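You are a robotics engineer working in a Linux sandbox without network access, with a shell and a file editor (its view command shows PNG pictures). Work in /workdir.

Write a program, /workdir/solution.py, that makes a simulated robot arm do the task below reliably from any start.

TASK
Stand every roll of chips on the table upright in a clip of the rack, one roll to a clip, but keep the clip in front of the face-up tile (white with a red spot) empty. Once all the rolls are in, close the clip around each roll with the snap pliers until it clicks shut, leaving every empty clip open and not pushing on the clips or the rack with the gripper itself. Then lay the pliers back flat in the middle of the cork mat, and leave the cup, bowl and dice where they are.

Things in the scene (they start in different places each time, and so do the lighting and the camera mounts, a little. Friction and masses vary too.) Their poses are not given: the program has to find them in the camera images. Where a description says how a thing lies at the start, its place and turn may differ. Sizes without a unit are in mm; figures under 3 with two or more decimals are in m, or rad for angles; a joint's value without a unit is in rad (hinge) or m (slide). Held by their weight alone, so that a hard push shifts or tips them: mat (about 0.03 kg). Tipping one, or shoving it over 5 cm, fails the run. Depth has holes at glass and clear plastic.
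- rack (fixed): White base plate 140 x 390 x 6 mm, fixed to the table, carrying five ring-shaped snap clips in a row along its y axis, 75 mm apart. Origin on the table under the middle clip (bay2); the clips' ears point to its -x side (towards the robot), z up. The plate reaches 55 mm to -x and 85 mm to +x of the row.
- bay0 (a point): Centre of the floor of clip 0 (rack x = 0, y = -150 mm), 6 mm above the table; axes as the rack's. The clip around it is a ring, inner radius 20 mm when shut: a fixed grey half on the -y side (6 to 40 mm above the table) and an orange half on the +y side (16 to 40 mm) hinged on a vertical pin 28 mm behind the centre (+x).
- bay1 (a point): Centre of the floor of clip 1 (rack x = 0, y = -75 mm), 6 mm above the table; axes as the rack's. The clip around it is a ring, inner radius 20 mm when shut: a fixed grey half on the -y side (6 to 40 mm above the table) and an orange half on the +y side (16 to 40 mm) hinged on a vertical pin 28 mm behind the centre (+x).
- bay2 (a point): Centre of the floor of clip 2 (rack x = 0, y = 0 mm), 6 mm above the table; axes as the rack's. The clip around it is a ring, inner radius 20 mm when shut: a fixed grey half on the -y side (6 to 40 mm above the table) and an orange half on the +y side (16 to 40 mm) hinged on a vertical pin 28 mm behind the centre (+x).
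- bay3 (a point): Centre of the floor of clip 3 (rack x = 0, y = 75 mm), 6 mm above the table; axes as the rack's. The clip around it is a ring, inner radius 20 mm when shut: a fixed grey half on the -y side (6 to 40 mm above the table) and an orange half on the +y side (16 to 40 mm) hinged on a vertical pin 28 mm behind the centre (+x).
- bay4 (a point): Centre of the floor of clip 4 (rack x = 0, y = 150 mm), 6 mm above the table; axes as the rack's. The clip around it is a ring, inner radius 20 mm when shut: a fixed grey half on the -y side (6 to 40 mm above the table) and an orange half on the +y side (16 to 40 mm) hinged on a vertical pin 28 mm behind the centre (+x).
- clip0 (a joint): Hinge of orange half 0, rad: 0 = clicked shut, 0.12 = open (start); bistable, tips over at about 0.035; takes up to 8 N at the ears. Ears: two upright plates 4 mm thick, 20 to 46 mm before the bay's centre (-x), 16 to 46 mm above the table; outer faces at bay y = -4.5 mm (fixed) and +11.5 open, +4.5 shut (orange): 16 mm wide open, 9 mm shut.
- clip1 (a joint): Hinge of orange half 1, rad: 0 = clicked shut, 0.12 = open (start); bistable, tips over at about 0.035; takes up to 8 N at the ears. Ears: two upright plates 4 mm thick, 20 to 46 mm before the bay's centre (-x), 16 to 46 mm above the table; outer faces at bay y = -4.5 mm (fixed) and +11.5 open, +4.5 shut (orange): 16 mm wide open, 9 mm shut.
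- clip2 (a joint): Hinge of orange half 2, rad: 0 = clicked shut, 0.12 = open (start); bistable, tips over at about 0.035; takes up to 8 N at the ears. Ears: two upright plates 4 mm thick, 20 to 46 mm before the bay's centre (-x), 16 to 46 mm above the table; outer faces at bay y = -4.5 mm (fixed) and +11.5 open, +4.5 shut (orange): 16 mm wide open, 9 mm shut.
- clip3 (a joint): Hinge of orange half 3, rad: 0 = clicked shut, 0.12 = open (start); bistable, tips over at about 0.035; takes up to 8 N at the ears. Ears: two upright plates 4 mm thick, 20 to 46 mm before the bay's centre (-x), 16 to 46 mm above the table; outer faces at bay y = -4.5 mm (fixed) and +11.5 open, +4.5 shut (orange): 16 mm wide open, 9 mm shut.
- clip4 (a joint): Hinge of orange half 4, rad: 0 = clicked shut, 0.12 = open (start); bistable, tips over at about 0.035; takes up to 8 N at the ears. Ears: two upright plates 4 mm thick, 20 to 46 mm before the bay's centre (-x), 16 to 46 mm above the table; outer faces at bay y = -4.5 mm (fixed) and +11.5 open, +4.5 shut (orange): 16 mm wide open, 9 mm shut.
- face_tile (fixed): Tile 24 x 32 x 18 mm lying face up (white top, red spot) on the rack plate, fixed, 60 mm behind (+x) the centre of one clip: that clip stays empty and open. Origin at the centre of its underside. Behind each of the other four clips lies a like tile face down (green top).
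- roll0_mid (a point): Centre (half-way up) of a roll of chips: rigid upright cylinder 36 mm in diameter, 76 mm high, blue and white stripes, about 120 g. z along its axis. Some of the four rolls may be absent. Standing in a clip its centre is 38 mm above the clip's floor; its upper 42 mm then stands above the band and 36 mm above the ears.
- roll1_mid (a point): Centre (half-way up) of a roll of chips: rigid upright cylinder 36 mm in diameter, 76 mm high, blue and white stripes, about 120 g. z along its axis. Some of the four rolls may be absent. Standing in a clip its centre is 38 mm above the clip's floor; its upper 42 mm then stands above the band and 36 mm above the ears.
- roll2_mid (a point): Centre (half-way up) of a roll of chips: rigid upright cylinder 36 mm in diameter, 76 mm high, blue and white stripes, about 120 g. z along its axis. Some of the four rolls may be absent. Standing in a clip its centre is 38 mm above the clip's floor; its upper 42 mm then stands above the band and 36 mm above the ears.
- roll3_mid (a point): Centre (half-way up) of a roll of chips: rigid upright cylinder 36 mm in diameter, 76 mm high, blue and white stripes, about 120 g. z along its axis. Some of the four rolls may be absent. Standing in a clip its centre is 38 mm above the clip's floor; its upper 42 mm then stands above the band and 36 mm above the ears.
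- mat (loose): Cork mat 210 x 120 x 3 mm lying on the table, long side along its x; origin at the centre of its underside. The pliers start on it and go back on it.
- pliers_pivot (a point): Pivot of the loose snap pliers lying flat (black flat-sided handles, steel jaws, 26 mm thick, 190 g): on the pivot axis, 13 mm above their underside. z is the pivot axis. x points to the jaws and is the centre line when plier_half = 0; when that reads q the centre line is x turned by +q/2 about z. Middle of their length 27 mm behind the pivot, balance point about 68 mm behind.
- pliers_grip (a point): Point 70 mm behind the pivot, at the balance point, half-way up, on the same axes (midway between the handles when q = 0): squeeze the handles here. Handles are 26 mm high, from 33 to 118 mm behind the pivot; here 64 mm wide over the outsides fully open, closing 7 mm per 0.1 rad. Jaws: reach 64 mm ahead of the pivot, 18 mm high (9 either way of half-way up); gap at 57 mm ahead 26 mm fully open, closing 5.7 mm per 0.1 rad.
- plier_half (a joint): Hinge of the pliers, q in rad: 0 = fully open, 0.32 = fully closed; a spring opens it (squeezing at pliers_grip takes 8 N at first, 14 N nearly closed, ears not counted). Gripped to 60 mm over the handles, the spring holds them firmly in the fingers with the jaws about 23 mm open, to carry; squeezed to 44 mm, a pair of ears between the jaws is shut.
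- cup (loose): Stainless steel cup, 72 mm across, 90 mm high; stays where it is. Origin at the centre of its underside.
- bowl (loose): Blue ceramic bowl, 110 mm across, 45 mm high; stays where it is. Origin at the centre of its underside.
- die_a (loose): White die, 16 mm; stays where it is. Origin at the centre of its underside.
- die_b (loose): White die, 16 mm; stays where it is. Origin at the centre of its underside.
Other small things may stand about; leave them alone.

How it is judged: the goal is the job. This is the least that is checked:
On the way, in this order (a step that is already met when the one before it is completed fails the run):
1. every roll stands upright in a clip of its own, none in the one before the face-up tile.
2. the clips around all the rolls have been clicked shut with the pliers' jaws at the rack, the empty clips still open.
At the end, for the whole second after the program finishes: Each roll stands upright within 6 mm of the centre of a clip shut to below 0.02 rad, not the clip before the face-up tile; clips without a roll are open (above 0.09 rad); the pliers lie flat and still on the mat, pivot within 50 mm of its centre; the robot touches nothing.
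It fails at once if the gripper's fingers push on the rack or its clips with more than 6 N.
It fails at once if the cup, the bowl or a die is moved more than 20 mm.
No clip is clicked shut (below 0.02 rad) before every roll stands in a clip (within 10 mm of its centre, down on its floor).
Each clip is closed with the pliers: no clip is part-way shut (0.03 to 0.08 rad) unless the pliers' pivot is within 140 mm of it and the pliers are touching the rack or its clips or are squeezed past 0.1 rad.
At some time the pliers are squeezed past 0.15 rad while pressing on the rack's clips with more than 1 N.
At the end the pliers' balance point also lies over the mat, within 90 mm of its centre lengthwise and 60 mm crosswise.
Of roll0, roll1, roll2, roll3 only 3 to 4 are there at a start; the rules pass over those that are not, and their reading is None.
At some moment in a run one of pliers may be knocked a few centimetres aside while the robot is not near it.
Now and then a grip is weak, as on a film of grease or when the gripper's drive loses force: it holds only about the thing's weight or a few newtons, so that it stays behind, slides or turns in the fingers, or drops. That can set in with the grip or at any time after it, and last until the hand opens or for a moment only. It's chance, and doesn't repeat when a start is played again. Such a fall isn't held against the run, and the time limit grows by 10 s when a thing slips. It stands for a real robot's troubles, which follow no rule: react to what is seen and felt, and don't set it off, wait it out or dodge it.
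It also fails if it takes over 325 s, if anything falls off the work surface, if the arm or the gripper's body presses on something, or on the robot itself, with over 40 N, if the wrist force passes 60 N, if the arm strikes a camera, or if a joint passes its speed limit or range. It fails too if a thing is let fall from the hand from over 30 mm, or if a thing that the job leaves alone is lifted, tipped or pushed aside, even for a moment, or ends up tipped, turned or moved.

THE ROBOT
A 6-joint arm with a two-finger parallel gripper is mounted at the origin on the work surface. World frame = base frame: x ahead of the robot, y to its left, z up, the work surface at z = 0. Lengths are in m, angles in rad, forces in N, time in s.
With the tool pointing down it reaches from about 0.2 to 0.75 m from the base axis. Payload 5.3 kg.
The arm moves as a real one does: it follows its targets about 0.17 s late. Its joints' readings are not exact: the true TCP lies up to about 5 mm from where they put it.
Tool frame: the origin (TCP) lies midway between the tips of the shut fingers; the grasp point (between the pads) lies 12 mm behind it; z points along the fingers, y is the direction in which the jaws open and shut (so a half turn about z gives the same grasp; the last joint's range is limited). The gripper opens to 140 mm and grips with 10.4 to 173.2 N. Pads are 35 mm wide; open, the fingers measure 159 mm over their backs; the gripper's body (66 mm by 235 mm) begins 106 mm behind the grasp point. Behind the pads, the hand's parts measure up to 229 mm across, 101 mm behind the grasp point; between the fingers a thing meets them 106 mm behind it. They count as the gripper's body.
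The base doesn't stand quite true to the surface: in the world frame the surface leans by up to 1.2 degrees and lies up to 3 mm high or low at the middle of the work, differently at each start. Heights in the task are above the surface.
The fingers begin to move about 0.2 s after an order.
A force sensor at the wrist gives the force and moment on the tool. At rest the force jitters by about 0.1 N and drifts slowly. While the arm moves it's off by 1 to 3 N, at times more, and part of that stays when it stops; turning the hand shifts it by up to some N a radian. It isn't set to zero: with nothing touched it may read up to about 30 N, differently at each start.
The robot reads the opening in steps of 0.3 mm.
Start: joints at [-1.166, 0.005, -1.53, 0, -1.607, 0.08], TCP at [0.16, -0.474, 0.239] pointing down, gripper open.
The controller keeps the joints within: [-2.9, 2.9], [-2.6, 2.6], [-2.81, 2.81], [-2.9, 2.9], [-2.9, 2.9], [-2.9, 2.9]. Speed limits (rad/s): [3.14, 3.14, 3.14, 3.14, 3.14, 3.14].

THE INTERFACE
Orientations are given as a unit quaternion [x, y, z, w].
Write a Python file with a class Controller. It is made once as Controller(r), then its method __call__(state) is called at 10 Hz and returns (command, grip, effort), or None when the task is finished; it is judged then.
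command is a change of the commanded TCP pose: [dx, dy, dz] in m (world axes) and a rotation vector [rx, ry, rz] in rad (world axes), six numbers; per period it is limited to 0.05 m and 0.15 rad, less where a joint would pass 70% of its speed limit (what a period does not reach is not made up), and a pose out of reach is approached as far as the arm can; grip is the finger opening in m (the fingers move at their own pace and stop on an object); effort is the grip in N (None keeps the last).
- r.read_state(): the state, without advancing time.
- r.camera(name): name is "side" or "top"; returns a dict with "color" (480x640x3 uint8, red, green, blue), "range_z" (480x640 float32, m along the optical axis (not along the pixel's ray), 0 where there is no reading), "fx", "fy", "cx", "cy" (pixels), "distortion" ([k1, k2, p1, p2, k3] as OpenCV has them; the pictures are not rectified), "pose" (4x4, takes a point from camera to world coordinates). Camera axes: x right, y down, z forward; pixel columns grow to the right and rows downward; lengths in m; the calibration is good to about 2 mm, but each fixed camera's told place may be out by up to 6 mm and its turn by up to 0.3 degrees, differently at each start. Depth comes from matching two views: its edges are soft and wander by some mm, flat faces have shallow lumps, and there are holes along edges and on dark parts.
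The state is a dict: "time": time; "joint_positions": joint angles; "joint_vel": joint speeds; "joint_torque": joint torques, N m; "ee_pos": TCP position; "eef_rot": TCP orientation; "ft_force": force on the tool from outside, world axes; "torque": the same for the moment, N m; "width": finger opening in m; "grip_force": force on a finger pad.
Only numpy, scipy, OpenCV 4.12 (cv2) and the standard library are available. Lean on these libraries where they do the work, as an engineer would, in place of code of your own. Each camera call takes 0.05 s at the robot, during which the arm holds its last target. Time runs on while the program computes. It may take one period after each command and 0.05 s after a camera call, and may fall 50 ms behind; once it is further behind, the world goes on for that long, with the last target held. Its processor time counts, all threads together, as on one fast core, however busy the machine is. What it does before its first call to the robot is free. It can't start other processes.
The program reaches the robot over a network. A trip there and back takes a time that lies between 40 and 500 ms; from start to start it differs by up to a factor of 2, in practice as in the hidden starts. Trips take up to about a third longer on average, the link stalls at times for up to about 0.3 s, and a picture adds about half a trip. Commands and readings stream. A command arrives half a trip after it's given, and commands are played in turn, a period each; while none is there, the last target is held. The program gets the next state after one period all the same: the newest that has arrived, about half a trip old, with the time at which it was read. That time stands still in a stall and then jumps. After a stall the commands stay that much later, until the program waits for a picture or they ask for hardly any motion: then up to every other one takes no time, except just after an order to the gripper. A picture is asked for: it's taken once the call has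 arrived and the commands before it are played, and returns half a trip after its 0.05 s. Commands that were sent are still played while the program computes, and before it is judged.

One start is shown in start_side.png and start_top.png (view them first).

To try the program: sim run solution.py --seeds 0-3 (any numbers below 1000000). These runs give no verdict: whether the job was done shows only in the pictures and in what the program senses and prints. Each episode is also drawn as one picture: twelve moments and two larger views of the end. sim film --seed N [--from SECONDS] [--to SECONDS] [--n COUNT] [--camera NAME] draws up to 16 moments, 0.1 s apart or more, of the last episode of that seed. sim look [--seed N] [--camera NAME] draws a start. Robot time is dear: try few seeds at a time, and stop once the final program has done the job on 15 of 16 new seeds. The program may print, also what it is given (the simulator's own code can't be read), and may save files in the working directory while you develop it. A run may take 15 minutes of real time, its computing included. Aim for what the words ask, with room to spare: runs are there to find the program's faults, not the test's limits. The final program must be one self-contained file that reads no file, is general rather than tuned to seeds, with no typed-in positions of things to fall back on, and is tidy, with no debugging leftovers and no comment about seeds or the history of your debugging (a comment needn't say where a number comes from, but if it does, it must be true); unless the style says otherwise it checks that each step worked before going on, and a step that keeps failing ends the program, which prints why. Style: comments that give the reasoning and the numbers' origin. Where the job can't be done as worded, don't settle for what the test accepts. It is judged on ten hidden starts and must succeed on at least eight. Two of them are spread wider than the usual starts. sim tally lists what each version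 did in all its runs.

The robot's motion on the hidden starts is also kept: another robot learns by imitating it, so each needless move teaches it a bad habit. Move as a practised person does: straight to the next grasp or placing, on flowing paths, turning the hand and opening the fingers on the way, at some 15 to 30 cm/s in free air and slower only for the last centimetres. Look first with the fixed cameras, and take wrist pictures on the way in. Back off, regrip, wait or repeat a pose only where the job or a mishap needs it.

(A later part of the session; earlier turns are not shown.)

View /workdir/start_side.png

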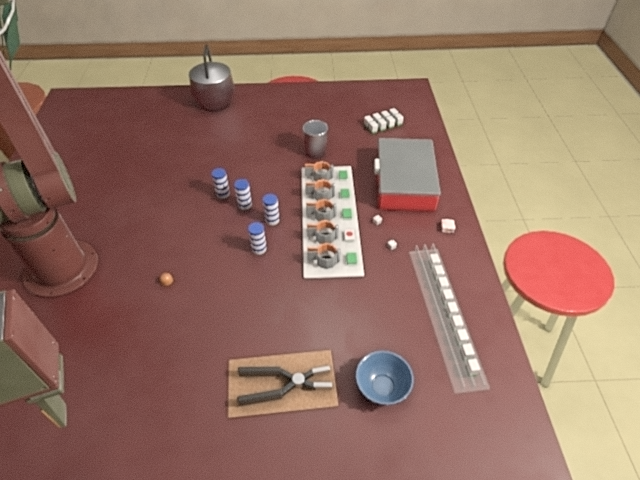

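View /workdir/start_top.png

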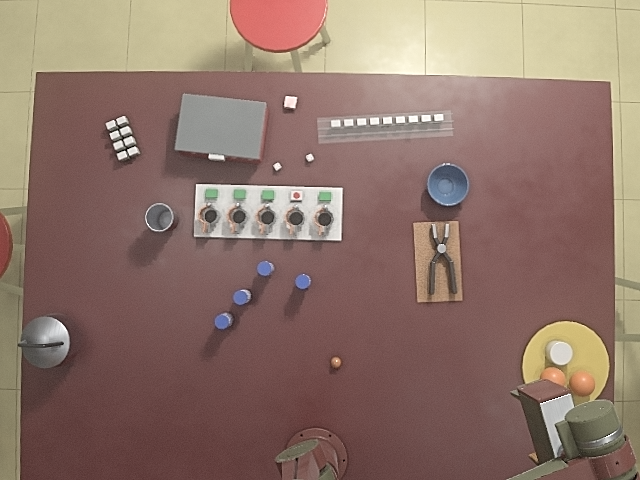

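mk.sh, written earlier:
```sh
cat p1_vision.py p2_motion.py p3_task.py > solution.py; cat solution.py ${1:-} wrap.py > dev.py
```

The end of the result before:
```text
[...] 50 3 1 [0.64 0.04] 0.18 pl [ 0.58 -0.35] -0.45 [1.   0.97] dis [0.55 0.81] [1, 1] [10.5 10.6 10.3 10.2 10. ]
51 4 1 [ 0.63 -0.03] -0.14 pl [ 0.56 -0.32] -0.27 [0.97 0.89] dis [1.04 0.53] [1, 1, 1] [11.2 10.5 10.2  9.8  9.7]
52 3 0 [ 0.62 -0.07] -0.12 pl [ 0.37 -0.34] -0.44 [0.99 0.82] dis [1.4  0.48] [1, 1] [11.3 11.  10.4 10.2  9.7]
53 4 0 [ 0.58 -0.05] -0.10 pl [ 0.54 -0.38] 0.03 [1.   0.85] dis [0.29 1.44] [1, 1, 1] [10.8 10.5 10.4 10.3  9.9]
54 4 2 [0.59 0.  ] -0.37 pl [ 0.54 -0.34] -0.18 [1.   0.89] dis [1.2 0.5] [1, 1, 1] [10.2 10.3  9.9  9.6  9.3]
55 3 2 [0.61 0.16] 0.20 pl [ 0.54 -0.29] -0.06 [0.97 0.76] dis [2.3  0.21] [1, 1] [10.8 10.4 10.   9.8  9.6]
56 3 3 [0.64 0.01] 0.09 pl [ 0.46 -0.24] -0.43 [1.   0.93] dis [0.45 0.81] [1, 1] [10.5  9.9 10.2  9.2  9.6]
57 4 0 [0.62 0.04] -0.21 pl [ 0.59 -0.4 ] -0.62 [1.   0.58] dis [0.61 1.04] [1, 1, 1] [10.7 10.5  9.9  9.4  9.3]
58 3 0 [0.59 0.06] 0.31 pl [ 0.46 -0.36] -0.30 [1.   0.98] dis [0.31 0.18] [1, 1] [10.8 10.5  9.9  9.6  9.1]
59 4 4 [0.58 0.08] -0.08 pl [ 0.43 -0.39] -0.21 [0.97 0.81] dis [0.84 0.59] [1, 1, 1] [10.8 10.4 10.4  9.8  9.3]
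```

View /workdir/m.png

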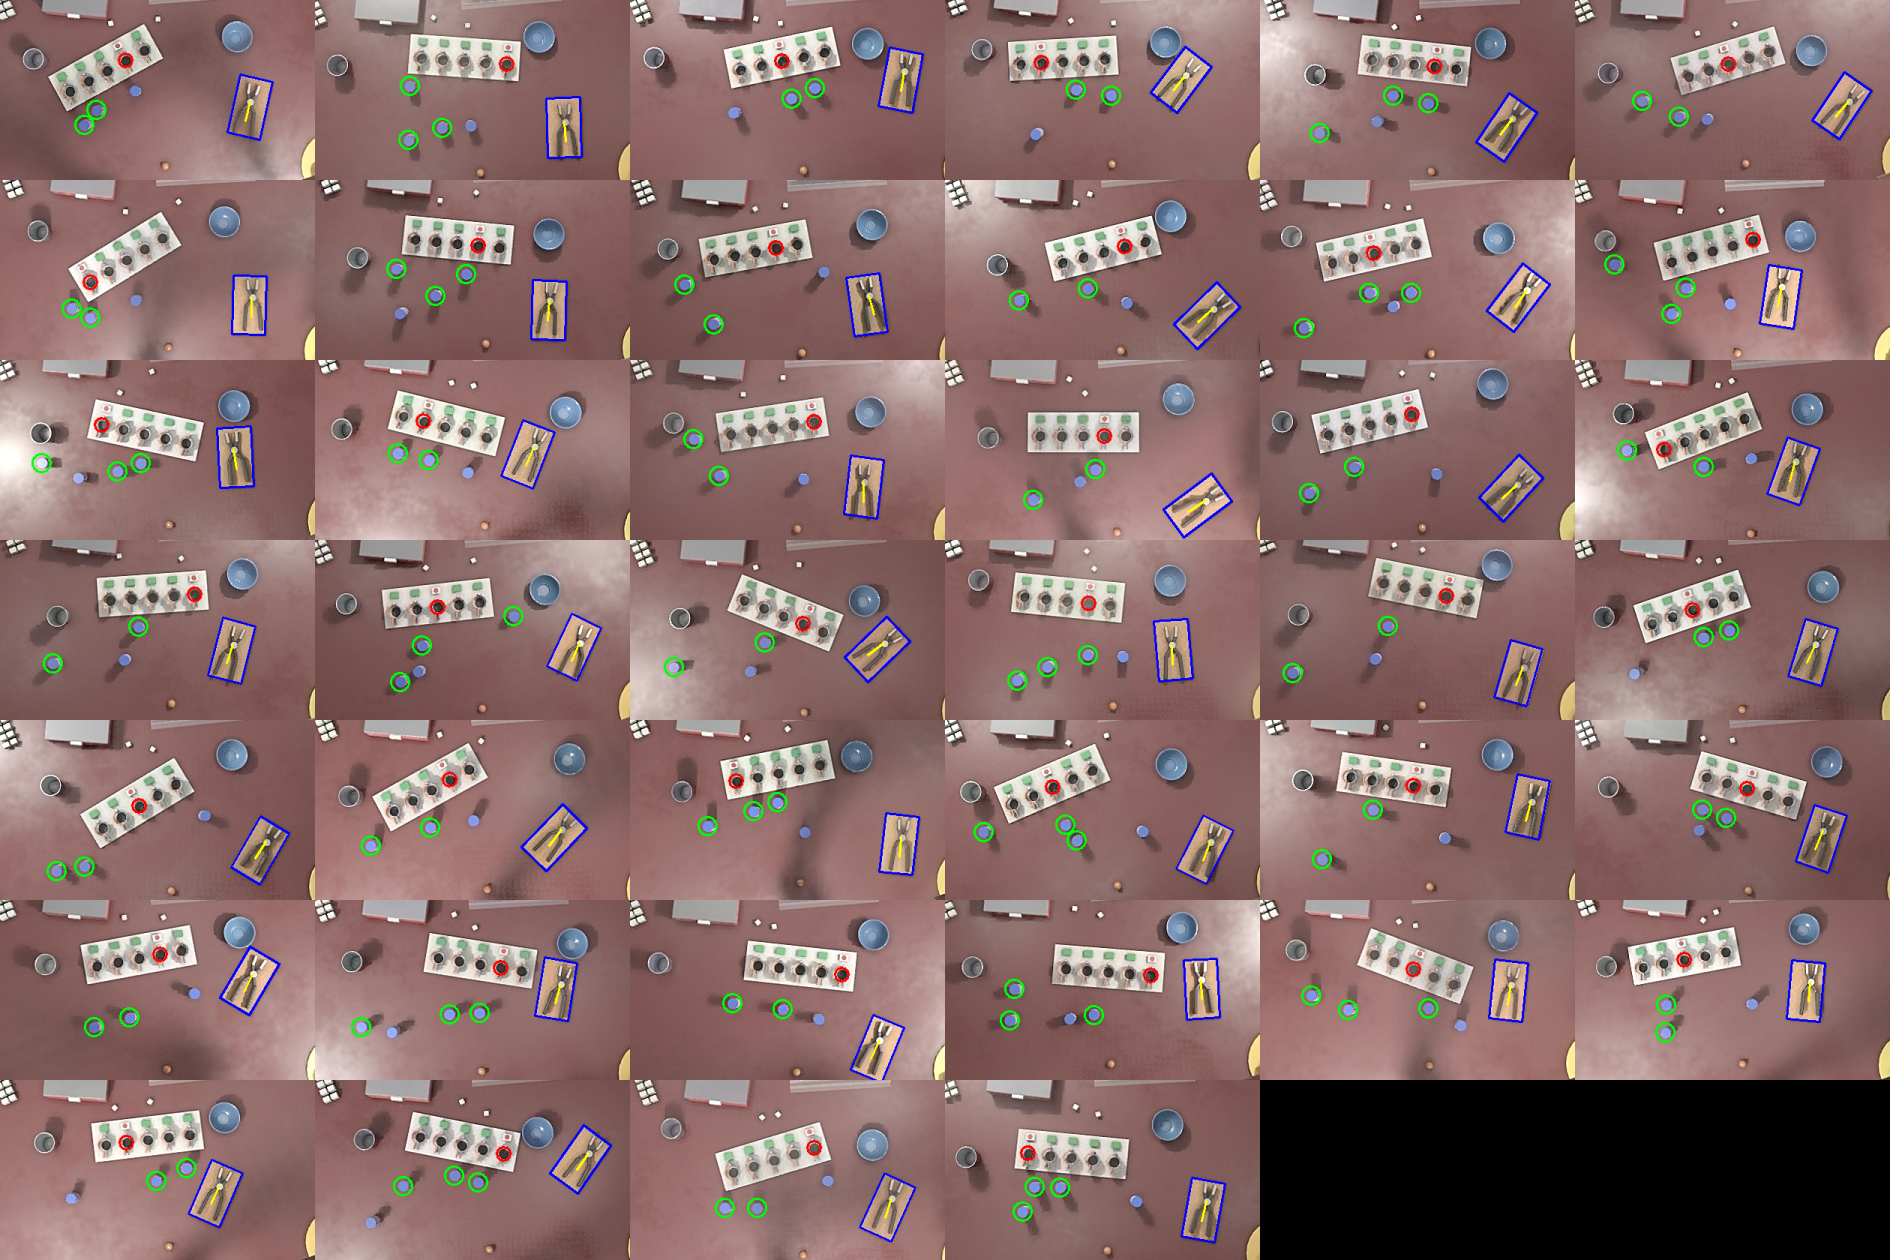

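```bash
cd /workdir && wc -l p1_vision.py p2_motion.py p3_task.py && cat p1_vision.py
```

```bash
cd /workdir && cat p2_motion.py; cat mk.sh wrap.py hook_drop.py
```

```bash
cd /workdir && sed -n 1,420p p3_task.py
```

```bash
cd /workdir && sed -n '421,$p' p3_task.py
```

```text
  586 p1_vision.py
  258 p2_motion.py
  639 p3_task.py
 1483 total
"""Stand the rolls of chips in the rack, snap their clips shut with the pliers, put the pliers back.

A roll has 2 mm of play in its clip, but the told camera poses and the arm's readings disagree by
10 mm or more. So everything is measured in one table frame (z = 0 on the surface) that both cameras
are tied to by the table's plane and the rack, and whatever the hand holds is measured in that same
frame just before it goes in. Depth only finds things; sharp colour edges give their exact place.

Lengths are in m. Sizes come from the task sheet unless a comment says they were measured.
"""
import itertools

import cv2
import numpy as np
from scipy import ndimage, spatial
from scipy.spatial.transform import Rotation

cv2.setNumThreads(1)  # all threads count as computing time

UP = np.array([0.0, 0.0, 1.0])
WORK_CENTRE = np.array([0.5, 0.0])  # middle of the arm's reach, 0.2 to 0.75 m ahead

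ROLL_RADIUS, ROLL_HEIGHT = 0.018, 0.076
STRIPES, STRIPE_WIDTH = 0.0153 + 0.019 * np.arange(4), 0.0076  # its blue bands, measured in pictures
BAY_Y = 0.075 * np.arange(-2, 3)
FLOOR_Z, BAND_Z, EAR_Z = 0.006, 0.040, 0.046
TILE_X, TILE_Z = 0.060, 0.024
MAT_Z = 0.003
PLIERS_HALF = 0.013  # half their thickness
PLIERS_GRIP = 0.070  # from the pivot back to where the handles are held
PLIERS_MIDDLE = 0.027  # from the pivot back to the middle of their length
JAW_REACH = 0.064


class Failure(Exception):
    """A step that cannot be done, or keeps failing."""


# ---------------------------------------------------------------- geometry

def frame(position, yaw=0.0, pitch=0.0, roll=0.0):
    T = np.eye(4)
    T[:3, :3] = Rotation.from_euler("ZYX", [yaw, pitch, roll]).as_matrix()
    T[:len(position), 3] = position
    return T


def hand_down(position, yaw):
    """Tool pose pointing at the table; the fingers close at right angles to yaw."""
    return frame(position, yaw, 0.0, np.pi)


def shifted(T, offset):
    return frame(offset) @ T


def apply(T, points):
    return np.asarray(points, float) @ T[:3, :3].T + T[:3, 3]


def yaw_of(T):
    return np.arctan2(T[1, 0], T[0, 0])


def bearing_of(point):
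    return np.arctan2(point[1], point[0])


def nearest_half_turn(yaw, to):
    return to + (yaw - to + np.pi / 2) % np.pi - np.pi / 2


def plane_frame(plane):
    """Frame on the plane z = a x + b y + c, turned as little as possible about the middle of the work."""
    T = np.eye(4)
    T[:3, :3] = Rotation.align_vectors([[-plane[0], -plane[1], 1.0]], [UP])[0].as_matrix()
    T[:3, 3] = np.r_[WORK_CENTRE, plane @ np.r_[WORK_CENTRE, 1]] - T[:3, :3] @ np.r_[WORK_CENTRE, 0]
    return T


def box(x0, x1, y0, y1):
    return np.array([(x0, y0), (x1, y0), (x1, y1), (x0, y1)])


def bar(start, end, width):
    start, end = np.array(start), np.array(end)
    along = (end - start) / np.linalg.norm(end - start)
    left = np.array([-along[1], along[0]]) * width / 2
    return np.array([start - left, end - left, end + left, start + left])


def outline(corners, z, step):
    """Edge samples (point, tangent) round a counter-clockwise polygon, short of its blurred corners."""
    corners = np.c_[corners, np.full(len(corners), z)]
    samples = []
    for a, b in zip(corners, np.roll(corners, -1, 0)):
        length = np.linalg.norm(b - a)
        tangent = (b - a) / length
        places = np.linspace(0.003, length - 0.003, max(2, int(length / step)))
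        samples += [(a + s * tangent, tangent) for s in places]
    return np.array(samples)


def circle(radius, z, count):
    a = np.arange(count) * 2 * np.pi / count
    return np.stack([np.c_[radius * np.cos(a), radius * np.sin(a), np.full(count, z)],
                     np.c_[-np.sin(a), np.cos(a), np.zeros(count)]], 1)


def placed(T, edges):
    return np.stack([apply(T, edges[:, 0]), edges[:, 1] @ T[:3, :3].T], 1)


def pliers_bars(start, end, width, q):
    """A bar on one half of the pliers and its mirror image, with the hinge closed by q."""
    turn = frame((0, 0), -q / 2)[:2, :2]
    start, end = turn @ start, turn @ end
    return [bar(start, end, width), bar(start * (1, -1), end * (1, -1), width)]


# Bars of the open pliers about the pivot, measured in rectified pictures: start, end, width.
JAW = ((0.0285, 0.0135), (0.0635, 0.018), 0.008)
HANDLE = ((-0.034, -0.023), (-0.118, -0.030), 0.012)
PIVOT_RADIUS = 0.0115


def pliers_steel(q):
    """Edges of the pliers' bright parts: the tops of the jaws and the cap on the pivot."""
    return np.vstack([outline(b, 0.009, 0.003) for b in pliers_bars(*JAW, q)]
                     + [circle(PIVOT_RADIUS, PLIERS_HALF, 20)])


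PLATE_EDGES = outline(box(-0.055, 0.085, -0.195, 0.195), FLOOR_Z, 0.008)
MAT_EDGES = outline(box(-0.105, 0.105, -0.060, 0.060), MAT_Z, 0.008)
ROLL_EDGES = circle(ROLL_RADIUS, 0.0, 32)
# The bright top of the gripper's body serves as a marker; its size and place were measured in pictures.
MARKER = frame((0, 0, -0.246), roll=np.pi)
MARKER_EDGES = outline(box(-0.032, 0.032, -0.1095, 0.1095), 0.0, 0.005)


# ---------------------------------------------------------------- pictures

def sample(image, pixels):
    pixels = np.asarray(pixels, np.float32)
    return cv2.remap(image, pixels[..., 0], pixels[..., 1], cv2.INTER_LINEAR,
                     borderMode=cv2.BORDER_REPLICATE)


def blobs(mask, smallest, largest):
    """The pixels (rows, columns) of each connected patch of a mask whose area is in range."""
    _, labels, stats, _ = cv2.connectedComponentsWithStats(mask.astype(np.uint8))
    for label, (x, y, w, h, area) in enumerate(stats):
        if label and smallest <= area <= largest:
            rows, cols = np.nonzero(labels[y:y + h, x:x + w] == label)
            yield rows + y, cols + x


class Camera:
    """A fixed camera and its newest picture. Its pose starts as told and is then tied to the table."""

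    def __init__(self, shot):
        self.K = np.array([[shot["fx"], 0, shot["cx"]], [0, shot["fy"], shot["cy"]], [0, 0, 1]])
        self.D = np.array(shot["distortion"], float)
        self.pose = np.array(shot["pose"], float)
        size = shot["range_z"].shape[::-1]
        flat = cv2.initInverseRectificationMap(self.K, self.D, np.eye(3), np.eye(3), size, cv2.CV_32FC2)[0]
        self.rays = np.dstack([flat, np.ones(flat.shape[:2], np.float32)])
        self.load(shot)

    def load(self, shot):
        self.rgb = shot["color"].astype(np.float32)
        self.red, self.green, self.blue = cv2.split(self.rgb)
        self.white = np.minimum(np.minimum(self.red, self.green), self.blue)
        self.depth = shot["range_z"]
        self.cloud = cv2.transform(self.rays * self.depth[..., None], self.pose[:3])
        self.cloud[self.depth <= 0] = np.nan

    def correct(self, T):
        self.pose = T @ self.pose
        self.cloud = cv2.transform(self.cloud, T[:3])

    def project(self, points):
        local = (np.reshape(points, (-1, 3)) - self.pose[:3, 3]) @ self.pose[:3, :3]
        return cv2.projectPoints(local, np.zeros(3), np.zeros(3), self.K, self.D)[0][:, 0]

    def at(self, image, points):
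        return sample(image, self.project(points)[None])[0]

    def onto(self, pixels, z):
        """Where the rays through pixels (rows, columns) meet the height z."""
        rays = self.rays[pixels] @ self.pose[:3, :3].T
        return self.pose[:3, 3] + rays * ((z - self.pose[2, 3]) / rays[:, 2:])

    def sees(self, points):
        """Which points are in the picture with nothing well in front of them."""
        rows_cols = self.project(points)[:, ::-1].T
        depth = ndimage.map_coordinates(self.depth, rows_cols, order=0, cval=1e-3)
        return (depth == 0) | (depth > (points - self.pose[:3, 3]) @ self.pose[:3, 2] - 0.035)

    def flank_facing(self, T, edges):
        """Sine of the angle under which the flank below each edge of a top face is seen (< 0: hidden)."""
        points, tangents = placed(T, edges).transpose(1, 0, 2)
        to_eye = self.pose[:3, 3] - points
        return (np.cross(tangents, T[:3, 2]) * to_eye).sum(1) / np.linalg.norm(to_eye, axis=1)

    def top_edges(self, T, edges, thickness):
        """The edges of a bright top face as this camera shows them.

        A flank in view blends with the top: where it is narrow its middle is taken for the edge,
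        where it is broad that edge is left out.
        """
        facing = self.flank_facing(T, edges)
        edges = edges.copy()
        edges[facing > 0, 0, 2] -= thickness / 2
        return edges[facing < 0.35]

    def rectified(self, image, corner, size, cell):
        """The picture laid on the xy plane of the frame `corner`: columns along x, rows along y."""
        C = np.linalg.inv(self.pose) @ corner
        to_camera = np.c_[C[:3, 0] * cell, C[:3, 1] * cell, C[:3, 3]]
        pixels = cv2.initUndistortRectifyMap(self.K, self.D, np.linalg.inv(to_camera), np.eye(3),
                                             size, cv2.CV_32FC2)[0]
        return sample(image, pixels)

    def table_plane(self):
        points = self.cloud[::3, ::3].reshape(-1, 3)
        points = points[(np.linalg.norm(points[:, :2] - WORK_CENTRE, axis=1) < 0.6) & (abs(points[:, 2]) < 0.04)]
        A = np.c_[points[:, :2], np.ones(len(points))]
        keep = np.ones(len(points), bool)
        for tolerance in (0.015, 0.008, 0.006, 0.006):  # down to twice the measured depth noise
            plane = np.linalg.lstsq(A[keep], points[keep, 2], rcond=None)[0]
            keep = abs(points[:, 2] - A @ plane) < tolerance
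        return plane


def fit_edges(views, pose_of, sigma, reaches):
    """Fit a model's edges to pictures that are brighter inside the model than outside it.

    views are (camera, picture, edge samples), pose_of(x) places the model, sigma is how far each x
    may be expected to lie from 0, and reaches are the pixels searched across the edges in each round.
    Returns x and, for each view, how many samples lie on an edge and how many are in view.
    """
    sigma = np.array(sigma, float)
    x = np.zeros(len(sigma))
    for reach in reaches:
        steps = np.arange(-reach - 0.75, reach + 0.76, 0.25)
        pose, nudged = pose_of(x), [pose_of(x + 0.01 * d) for d in np.diag(sigma)]
        slopes, shifts, in_view = [], [], []
        for camera, picture, edges in views:
            points, tangents = placed(pose, edges).transpose(1, 0, 2)
            pixels = camera.project(points)
            along = camera.project(points + 1e-3 * tangents) - pixels
            outward = np.c_[-along[:, 1], along[:, 0]] / np.linalg.norm(along, axis=1)[:, None]
            profile = sample(picture, pixels[:, None] + steps[:, None] * outward[:, None])
            fall = -4 * ndimage.gaussian_filter1d(profile, 2.0, axis=1, order=1, mode="nearest")
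            peak = 1 + np.argmax(fall[:, 1:-1], 1)
            before, top, after = (fall[np.arange(len(peak)), peak + i] for i in (-1, 0, 1))
            seen = camera.sees(points)
            good = seen & (top > 6) & (top > before) & (top > after)  # 6 grey levels a pixel: above noise
            shift = steps[peak] + 0.125 * (before - after) / np.minimum(before - 2 * top + after, -1e-6)
            slope = [((camera.project(apply(T, edges[:, 0])) - pixels) * outward).sum(1) / 0.01 for T in nudged]
            slopes.append(np.transpose(slope)[good])
            shifts.append(shift[good])
            in_view.append(seen.sum())
        J, shift = np.vstack(slopes), np.concatenate(shifts)
        # Neighbouring samples share their errors, so each counts as good to one pixel only.
        # The weights narrow step by step until edges of other things no longer pull.
        step = np.zeros(len(x))
        for scale in np.geomspace(reach, 0.6, 8):
            weighted = J.T / (1 + ((shift - J @ step) / scale) ** 2) ** 2
            step = np.linalg.solve(weighted @ J + np.eye(len(x)), weighted @ shift - x / sigma)
        x = x + step * sigma
    found = [(abs(shift - J @ step) < 0.7).sum() for J, shift in zip(slopes, shifts)]
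    return x, np.array(found), np.array(in_view)


def fit_flat(views, T, reaches):
    """Slide and turn a thing on the table to fit its edges."""
    x, found, in_view = fit_edges(views, lambda x: T @ frame(x[:2], x[2]), (0.02, 0.02, 0.05), reaches)
    return T @ frame(x[:2], x[2]), found.sum(), in_view.sum()


def fit_roll_top(cameras, centre, sigma):
    """Fit the disc on top of a roll. It is told by its own colour, which shade or glare may change."""
    views = []
    for camera in cameras:
        colour = np.median(camera.at(camera.rgb, apply(frame(centre), 0.3 * ROLL_EDGES[:, 0])), 0)
        unlike = cv2.absdiff(camera.rgb, (*colour.tolist(), 0))
        views.append((camera, -cv2.transform(unlike, np.full((1, 3), 0.5)), ROLL_EDGES))
    x, found, _ = fit_edges(views, lambda x: frame(centre + x), sigma, (3, 1.5, 1.5))
    return centre + x, found.sum()


def stripe_edges(camera, roll):
    """Edges of a roll's stripes on the side that faces the camera; its frame is on its underside."""
    eye = apply(np.linalg.inv(roll), camera.pose[:3, 3])
    # White lies below the lower edge of each blue band, and above the upper edge of all but the top one.
    rings = [circle(ROLL_RADIUS, z - STRIPE_WIDTH / 2, 24) * [[1], [-1]] for z in STRIPES]
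    rings += [circle(ROLL_RADIUS, z + STRIPE_WIDTH / 2, 24) for z in STRIPES[:-1]]
    edges = np.vstack(rings)
    return placed(frame((0, 0), np.arctan2(eye[1], eye[0])), edges[edges[:, 0, 0] > 0.45 * ROLL_RADIUS])


def fit_stripes(cameras, roll, sigma):
    """Fit a roll to its stripes: its pose, and the share of their edges found in the better view.

    sigma is for its shift in the table frame and for its two tilts about the gripped end.
    """
    gripped = frame((0, 0, ROLL_HEIGHT - 0.012))

    def pose_of(x):
        return shifted(roll, x[:3]) @ gripped @ frame((0, 0), 0, x[3], x[4]) @ np.linalg.inv(gripped)

    views = [(camera, (camera.red + camera.green) / 2, stripe_edges(camera, roll)) for camera in cameras]
    x, found, _ = fit_edges(views, pose_of, sigma, (2, 1.5, 1))
    return pose_of(x), max(found / [len(edges) for _, _, edges in views])


def range_miss(camera, roll):
    """How much farther along the line of sight depth puts a roll than the given pose does."""
    facing = stripe_edges(camera, roll)[:, 0]
    eye = apply(np.linalg.inv(roll), camera.pose[:3, 3])
    front = apply(roll, facing[facing[:, :2] @ eye[:2] > 0.9 * ROLL_RADIUS * np.linalg.norm(eye[:2])])
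    misses = camera.at(camera.depth, front) - (front - camera.pose[:3, 3]) @ camera.pose[:3, 2]
    return np.median(misses) - 0.002  # soft depth was measured to put a roll 2 mm too far, give or take 2


def roll_skin():
    """Points all over a roll about its centre, their normals, and which of them are blue."""
    ring = circle(1.0, 0.0, 12)[:, 0]
    points, normals, blue = [], [], []
    for z, is_blue in [(z, True) for z in STRIPES] + [(z - 0.0095, False) for z in STRIPES]:
        points.append(ROLL_RADIUS * ring + UP * z)
< truncated lines 337-338 >
...blue] * 12
    for z, outward in ((ROLL_HEIGHT, UP), (0.0, -UP)):  # the top is blue, the underside white
        points.append(0.6 * ROLL_RADIUS * ring + UP * z)
        normals.append(np.tile(outward, (12, 1)))
        blue += [z > 0] * 12
    return np.vstack(points) - UP * ROLL_HEIGHT / 2, np.vstack(normals), np.array(blue)


class Scene:
    """What the two cameras tell, in the table frame."""

    def __init__(self, top_shot, side_shot):
        self.cameras = self.top, self.side = Camera(top_shot), Camera(side_shot)
        planes = [camera.table_plane() for camera in self.cameras]
        self.table = plane_frame(np.mean(planes, 0))  # table frame to the robot's world
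        for camera, plane in zip(self.cameras, planes):
            camera.correct(np.linalg.inv(plane_frame(plane)))
        # Each camera puts the rack somewhere a little different: both are moved to the mean.
        rough = self.find_rack()
        racks = []
        for camera in self.cameras:
            edges = camera.top_edges(rough, PLATE_EDGES, FLOOR_Z)
            rack, found, _ = fit_flat([(camera, camera.white, edges)], rough, (9, 3, 1.5))
            if found < 0.5 * len(edges):
                raise Failure("the rack's outline is not clear in both cameras")
            racks.append(rack)
        apart = np.linalg.inv(racks[0]) @ racks[1]
        self.rack = racks[0] @ frame(apart[:2, 3] / 2, yaw_of(apart) / 2)
        for camera, rack in zip(self.cameras, racks):
            camera.correct(self.rack @ np.linalg.inv(rack))
        self.kept_empty = self.find_face_up_tile()
        self.open_ears = [self.ear_offset(bay) or 0.010 for bay in range(5)]

    def in_bay(self, bay, x, y, z):
        return apply(self.rack, (x, BAY_Y[bay] + y, z))

    def find_rack(self):
        """Try each pair of green tiles as two of the row; the right guess has dark floors on white."""
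        top = self.top
        green = top.green - np.maximum(top.red, top.blue) > 15
        tiles = [top.onto(pixels, TILE_Z).mean(0)[:2] for pixels in blobs(green, 25, 300)]
        floors = [(0, y, FLOOR_Z) for y in BAY_Y]
        plate = [(x, y + side, FLOOR_Z) for y in BAY_Y for x in (-0.042, 0.075) for side in (-0.03, 0.03)]
        best, best_contrast = None, 60
        for a, b in itertools.permutations(tiles, 2):
            pitches = np.linalg.norm(b - a) / 0.075
            if not 2 <= round(pitches) <= 4 or abs(pitches - round(pitches)) > 0.1:
                continue
            for y in BAY_Y[:5 - round(pitches)]:
                T = frame(a, np.arctan2(*(b - a)[::-1]) - np.pi / 2) @ frame((-TILE_X, -y))
                contrast = top.at(top.white, apply(T, plate)).mean() - top.at(top.white, apply(T, floors)).mean()
                if contrast > best_contrast:
                    best, best_contrast = T, contrast
        if best is None:
            raise Failure("the rack is not in view")
        return best

    def find_face_up_tile(self):
        tiles = [self.in_bay(bay, TILE_X, 0, TILE_Z) for bay in range(5)]
        redness = sum(camera.at(camera.red - camera.green, tiles) for camera in self.cameras)
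        if np.sort(redness)[-1] - np.sort(redness)[-2] < 30:
            raise Failure("no tile stands out as the face-up one")
        return int(np.argmax(redness))

    def find_mat(self, near=None):
        """The mat's pose, or None: a flat cork-coloured patch of the right size, fitted by its edges."""
        top = self.top
        cork = (top.green - top.blue > 14) & (top.red - top.green > 14) & (abs(top.cloud[..., 2]) < 0.02)
        cork = cv2.morphologyEx(cork.astype(np.uint8), cv2.MORPH_CLOSE, np.ones((7, 7)))
        guesses = [] if near is None else [near]
        for pixels in blobs(cork, 1200, 6000):
            centre, size, angle = cv2.minAreaRect(top.onto(pixels, MAT_Z)[:, :2].astype(np.float32))
            if abs(max(size) - 0.21) < 0.025 and abs(min(size) - 0.12) < 0.02:
                guesses.append(frame(centre, np.radians(angle + 90 * (size[0] < size[1]))))
        views = [(camera, 2 * camera.green - camera.blue, MAT_EDGES) for camera in self.cameras]
        fits = [fit_flat(views, guess, (4, 1.5)) for guess in guesses]
        fits = [fit for fit in fits if fit[1] > max(35, 0.5 * fit[2])]
        return max(fits, key=lambda fit: fit[1])[0] if fits else None

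    def standing_rolls(self):
        """Centres of the tops of the upright rolls in view: small round patches at a roll's height."""
        tops = []
        for camera in self.cameras:
            height = cv2.medianBlur(np.nan_to_num(camera.cloud[..., 2]), 3)
            level = ((height > 0.064) & (height < 0.095)).astype(np.uint8)
            for pixels in blobs(cv2.morphologyEx(level, cv2.MORPH_OPEN, np.ones((3, 3))), 40, 500):
                points = camera.cloud[pixels]
                centre = np.nanmean(points, 0)
                spread = np.nanpercentile(np.linalg.norm(points[:, :2] - centre[:2], axis=1), 95)
                if not 0.010 < spread < 0.026 or any(np.linalg.norm((centre - t)[:2]) < 0.03 for t in tops):
                    continue
                x, y, _ = apply(np.linalg.inv(self.rack), centre)
                centre[2] = ROLL_HEIGHT + (FLOOR_Z if -0.06 < x < 0.09 and abs(y) < 0.2 else 0)
                watching = [c for c in self.cameras if c.sees(ROLL_EDGES[:, 0] + centre).mean() > 0.7]
                if not watching:
                    continue
                centre, found = fit_roll_top(watching, centre, (0.008, 0.008, 1e-5))
                column = [centre - UP * down for down in np.linspace(0, 0.03, 8)]
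                if found >= 12 and max(c.at(c.blue - c.red, column).max() for c in watching) > 20:
                    tops.append(centre)
        return tops

    def is_upright(self, top):
        """Whether the stripes bear out a roll standing here: the high end of a leaning one looks alike from above."""
        roll, quality = fit_stripes([self.side], frame(top - UP * ROLL_HEIGHT), (0.002, 0.002, 0.001, 0.05, 0.05))
        return quality > 0.6 and roll[2, 2] > np.cos(0.07)

    def still_standing(self, top):
        """Whether a roll that was not picked out is either hidden by the arm or shows at its height."""
        disc = top + 0.4 * ROLL_EDGES[:, 0]
        heights = [np.median(np.nan_to_num(c.at(c.cloud, disc)[:, 2], nan=1.0)) for c in self.cameras]
        return all(z > 0.135 or abs(z - top[2]) < 0.014 for z in heights)

    def fallen_roll(self, standing):
        """The pose of a roll that lies, leans or is perched, apart from the standing ones; or None."""
        points = []
        for c in self.cameras:  # the bowl's blue is greener than the rolls'
            points.append(c.cloud[(c.blue - c.red > 30) & (c.blue - c.green > c.green - c.red + 8)])
        points = np.vstack(points)
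        points = points[(points[:, 2] > 0) & (points[:, 2] < 0.13)]
        for top in standing:
            points = points[np.linalg.norm(points[:, :2] - top[:2], axis=1) > ROLL_RADIUS + 0.009]
        for _ in range(3):
            if len(points) < 40:
                break
            near = spatial.distance.cdist(points[::4], points) < 0.05
            patch = near[np.argmax(near.sum(1))]
            middle, points = points[patch].mean(0), points[~patch]
            # From the side alone the way it lies is not sure enough to put fingers next to it.
            if patch.sum() < 40 or not self.top.sees(middle + circle(0.03, 0.0, 12)[:, 0] + UP * 0.02).all():
                continue
            roll, quality = self.match_roll(middle - UP * 0.008)
            if quality > 0.6:  # rolls were seen to score about 0.75, the bowl and the clips below 0.5
                roll, confirmed = fit_stripes(self.cameras, roll, (0.003, 0.003, 0.003, 0.1, 0.1))
                if confirmed > 0.6:
                    return roll
        return None

    def match_roll(self, near):
        """The roll pose near a point that best explains colour and depth, and how well (0 to 1)."""
        skin, normals, blue = roll_skin()
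        maps = []
        for c in self.cameras:
            tint = (c.blue - c.red) / (c.blue + c.red + 1)  # about 0.35 on blue, 0 on white, -0.15 on the table
            shade = c.red - cv2.blur(c.red, (7, 7))
            is_blue = np.clip(tint / 0.2, 0, 1) * np.clip(0.9 - shade / 40, 0, 1)
            is_white = np.clip(1.4 - abs(tint - 0.03) / 0.13, 0, 1) * np.clip(0.8 + shade / 40, 0, 1)
            maps.append((c, cv2.merge([is_blue, is_white, c.depth])))

        def scores(centres, turns):
            points = centres[:, None] + np.einsum("nij,pj->npi", turns, skin)
            total = count = 0
            for c, image in maps:
                # Over a few cm the projection is as good as linear.
                origin, *ends = c.project(near + np.vstack([np.zeros(3), 0.02 * np.eye(3)]))
                seen = sample(image, origin + (points - near) @ (np.array(ends) - origin) / 0.02)
                sight = (c.pose[:3, 3] - near) / np.linalg.norm(c.pose[:3, 3] - near)
                behind = seen[..., 2] - (points - c.pose[:3, 3]) @ c.pose[:3, 2]
                weight = np.clip(sight @ turns @ normals.T - 0.2, 0, None) * (behind > -0.06) * (seen[..., 2] > 0)
                match = np.where(blue, seen[..., 0], seen[..., 1]) * np.exp(-(behind / 0.016) ** 2)
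                total, count = total + (weight * match).sum(1), count + weight.sum(1)
            return total / np.maximum(count, 20)

        # A random search over all directions that narrows on its best few; seeded, so it repeats.
        random = np.random.default_rng(0)
        centres = near + random.normal(0, 0.007, (6000, 3))
        turns = Rotation.random(6000, random)
        for spread in (1.0, 0.7, 0.45, 0.3, 0.2):
            best = np.repeat(np.argsort(-scores(centres, turns.as_matrix()))[:int(60 * spread)], 40)
            centres = centres[best] + random.normal(0, 0.004 * spread, (len(best), 3))
            turns = Rotation.from_rotvec(random.normal(0, 0.15 * spread, (len(best), 3))) * turns[best]
            # End for end, with the same four bands, it looks almost the same: both ways stay in the race.
            flipped = np.arange(len(best)) % 3 == 0
            centres[flipped] += turns[flipped].apply(UP * (2 * STRIPES.mean() - ROLL_HEIGHT))
            turns = turns * Rotation.from_rotvec(np.outer(flipped, (np.pi, 0, 0)))
        final = scores(centres, turns.as_matrix())
        roll = frame(centres[np.argmax(final)])
        roll[:3, :3] = turns[int(np.argmax(final))].as_matrix()
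        return roll @ frame(-UP * ROLL_HEIGHT / 2), final.max()

    def ear_offset(self, bay):
        """Where the orange ear shows across its bay (about 10 mm open, 2.5 mm shut), or None if hidden."""
        ys = np.linspace(-0.006, 0.020, 27)
        points = np.array([self.in_bay(bay, x, y, EAR_Z) for y in ys for x in np.linspace(-0.043, -0.033, 5)])
        colour = self.top.at(self.top.rgb, points).reshape(len(ys), -1, 3).mean(1)
        orange = colour[:, 0] - colour[:, 2]
        if not self.top.sees(points).all() or np.ptp(orange) < 15:
            return None
        weight = np.clip(orange - (orange.min() + orange.max()) / 2, 0, None)
        return weight @ ys / weight.sum()

    def is_shut(self, bay):
        """Whether the orange ear has come over by more than half its 7 mm; None if it is hidden."""
        offset = self.ear_offset(bay)
        return None if offset is None else bool(self.open_ears[bay] - offset > 0.0035)

    def fit_pliers(self, guess, q, sigma, reaches):
        """Fit the pliers' steel parts: their pose, and the share of their edges each camera confirms.

        sigma is for x, y, z, yaw and pitch about the place where they are held.
        """
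        held_at = frame((-PLIERS_GRIP, 0))

        def pose_of(x):
            return guess @ held_at @ frame(x[:3], x[3], x[4]) @ np.linalg.inv(held_at)

        views = [(camera, camera.blue, camera.top_edges(guess, pliers_steel(q), 0.018)) for camera in self.cameras]
        x, found, in_view = fit_edges(views, pose_of, sigma, reaches)
        return pose_of(x), found / np.maximum(in_view, 30)

    def find_pliers(self, near=None):
        """Pose of the pivot of the pliers lying open, or None. They are sought by their relief."""
        lying = (0.01, 0.01, 0.002, 0.05, 0.02)
        if near is not None:
            pose, quality = self.fit_pliers(near, 0.0, lying, (2.5, 1.5))
            if quality.max() > 0.75 and quality.min() > 0.45:
                return pose
        cell, size, half = 0.004, (220, 340), 32
        corner = frame((0.05, -0.68, 0.025))
        relief, views = 0, 0
        for camera in self.cameras:
            height = camera.rectified(np.ascontiguousarray(camera.cloud[..., 2]), corner, size, cell)
            known = (height > -0.02) & (height < 0.045)
            relief = relief + np.where(known, np.clip(height, 0, 0.02) - 0.006, 0)
            views = views + known
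        relief = (relief / np.maximum(views, 1)).astype(np.float32)
        links = pliers_bars((0, 0), JAW[0], 0.008, 0) + pliers_bars((0, 0), HANDLE[0], 0.008, 0)
        shape = pliers_bars(*JAW, 0) + pliers_bars(*HANDLE, 0) + links
        guesses = []
        for yaw in np.radians(np.arange(0, 360, 8)):
            ridge = np.zeros((2 * half + 1, 2 * half + 1), np.uint8)
            for part in shape:
                corners = part @ frame((0, 0), yaw)[:2, :2].T / cell + half
                cv2.fillConvexPoly(ridge, np.round(corners * 16).astype(np.int32), 1, shift=4)
            ridge = ridge.astype(np.float32)
            template = cv2.GaussianBlur(ridge, (0, 0), 0.8) - cv2.GaussianBlur(ridge, (0, 0), 3.5)
            _, score, _, place = cv2.minMaxLoc(cv2.matchTemplate(relief, template, cv2.TM_CCORR))
            pivot = corner[:2, 3] + (np.array(place) + half) * cell
            guesses.append((score, frame((*pivot, PLIERS_HALF + MAT_Z / 2), yaw)))
        guesses.sort(key=lambda guess: -guess[0])
        fits = [self.fit_pliers(T, 0.0, lying, (3.5, 2, 1.5)) for _, T in guesses[:5]]
        pose, quality = max(fits, key=lambda fit: fit[1].sum())
        return pose if quality.max() > 0.65 else None

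    def fit_marker(self, hands, sigma, reaches):
        """Shift and turn (x, y, z, yaw) from the tool pose believed at each picture to the one seen, or None."""
        marker = hands[1] @ MARKER
        # The body's flanks are dark, but shine at the grazing angles of the top camera.
        from_above = MARKER_EDGES[self.top.flank_facing(marker, MARKER_EDGES) < 0.02]
        views = [(self.top, self.top.blue, placed(np.linalg.inv(marker) @ hands[0] @ MARKER, from_above)),
                 (self.side, self.side.blue, MARKER_EDGES)]
        x, found, in_view = fit_edges(views, lambda x: shifted(marker, x[:3]) @ frame((0, 0), x[3]), sigma, reaches)
        return x if found.sum() > max(40, 0.5 * in_view.sum()) and found.min() >= 12 else None
```

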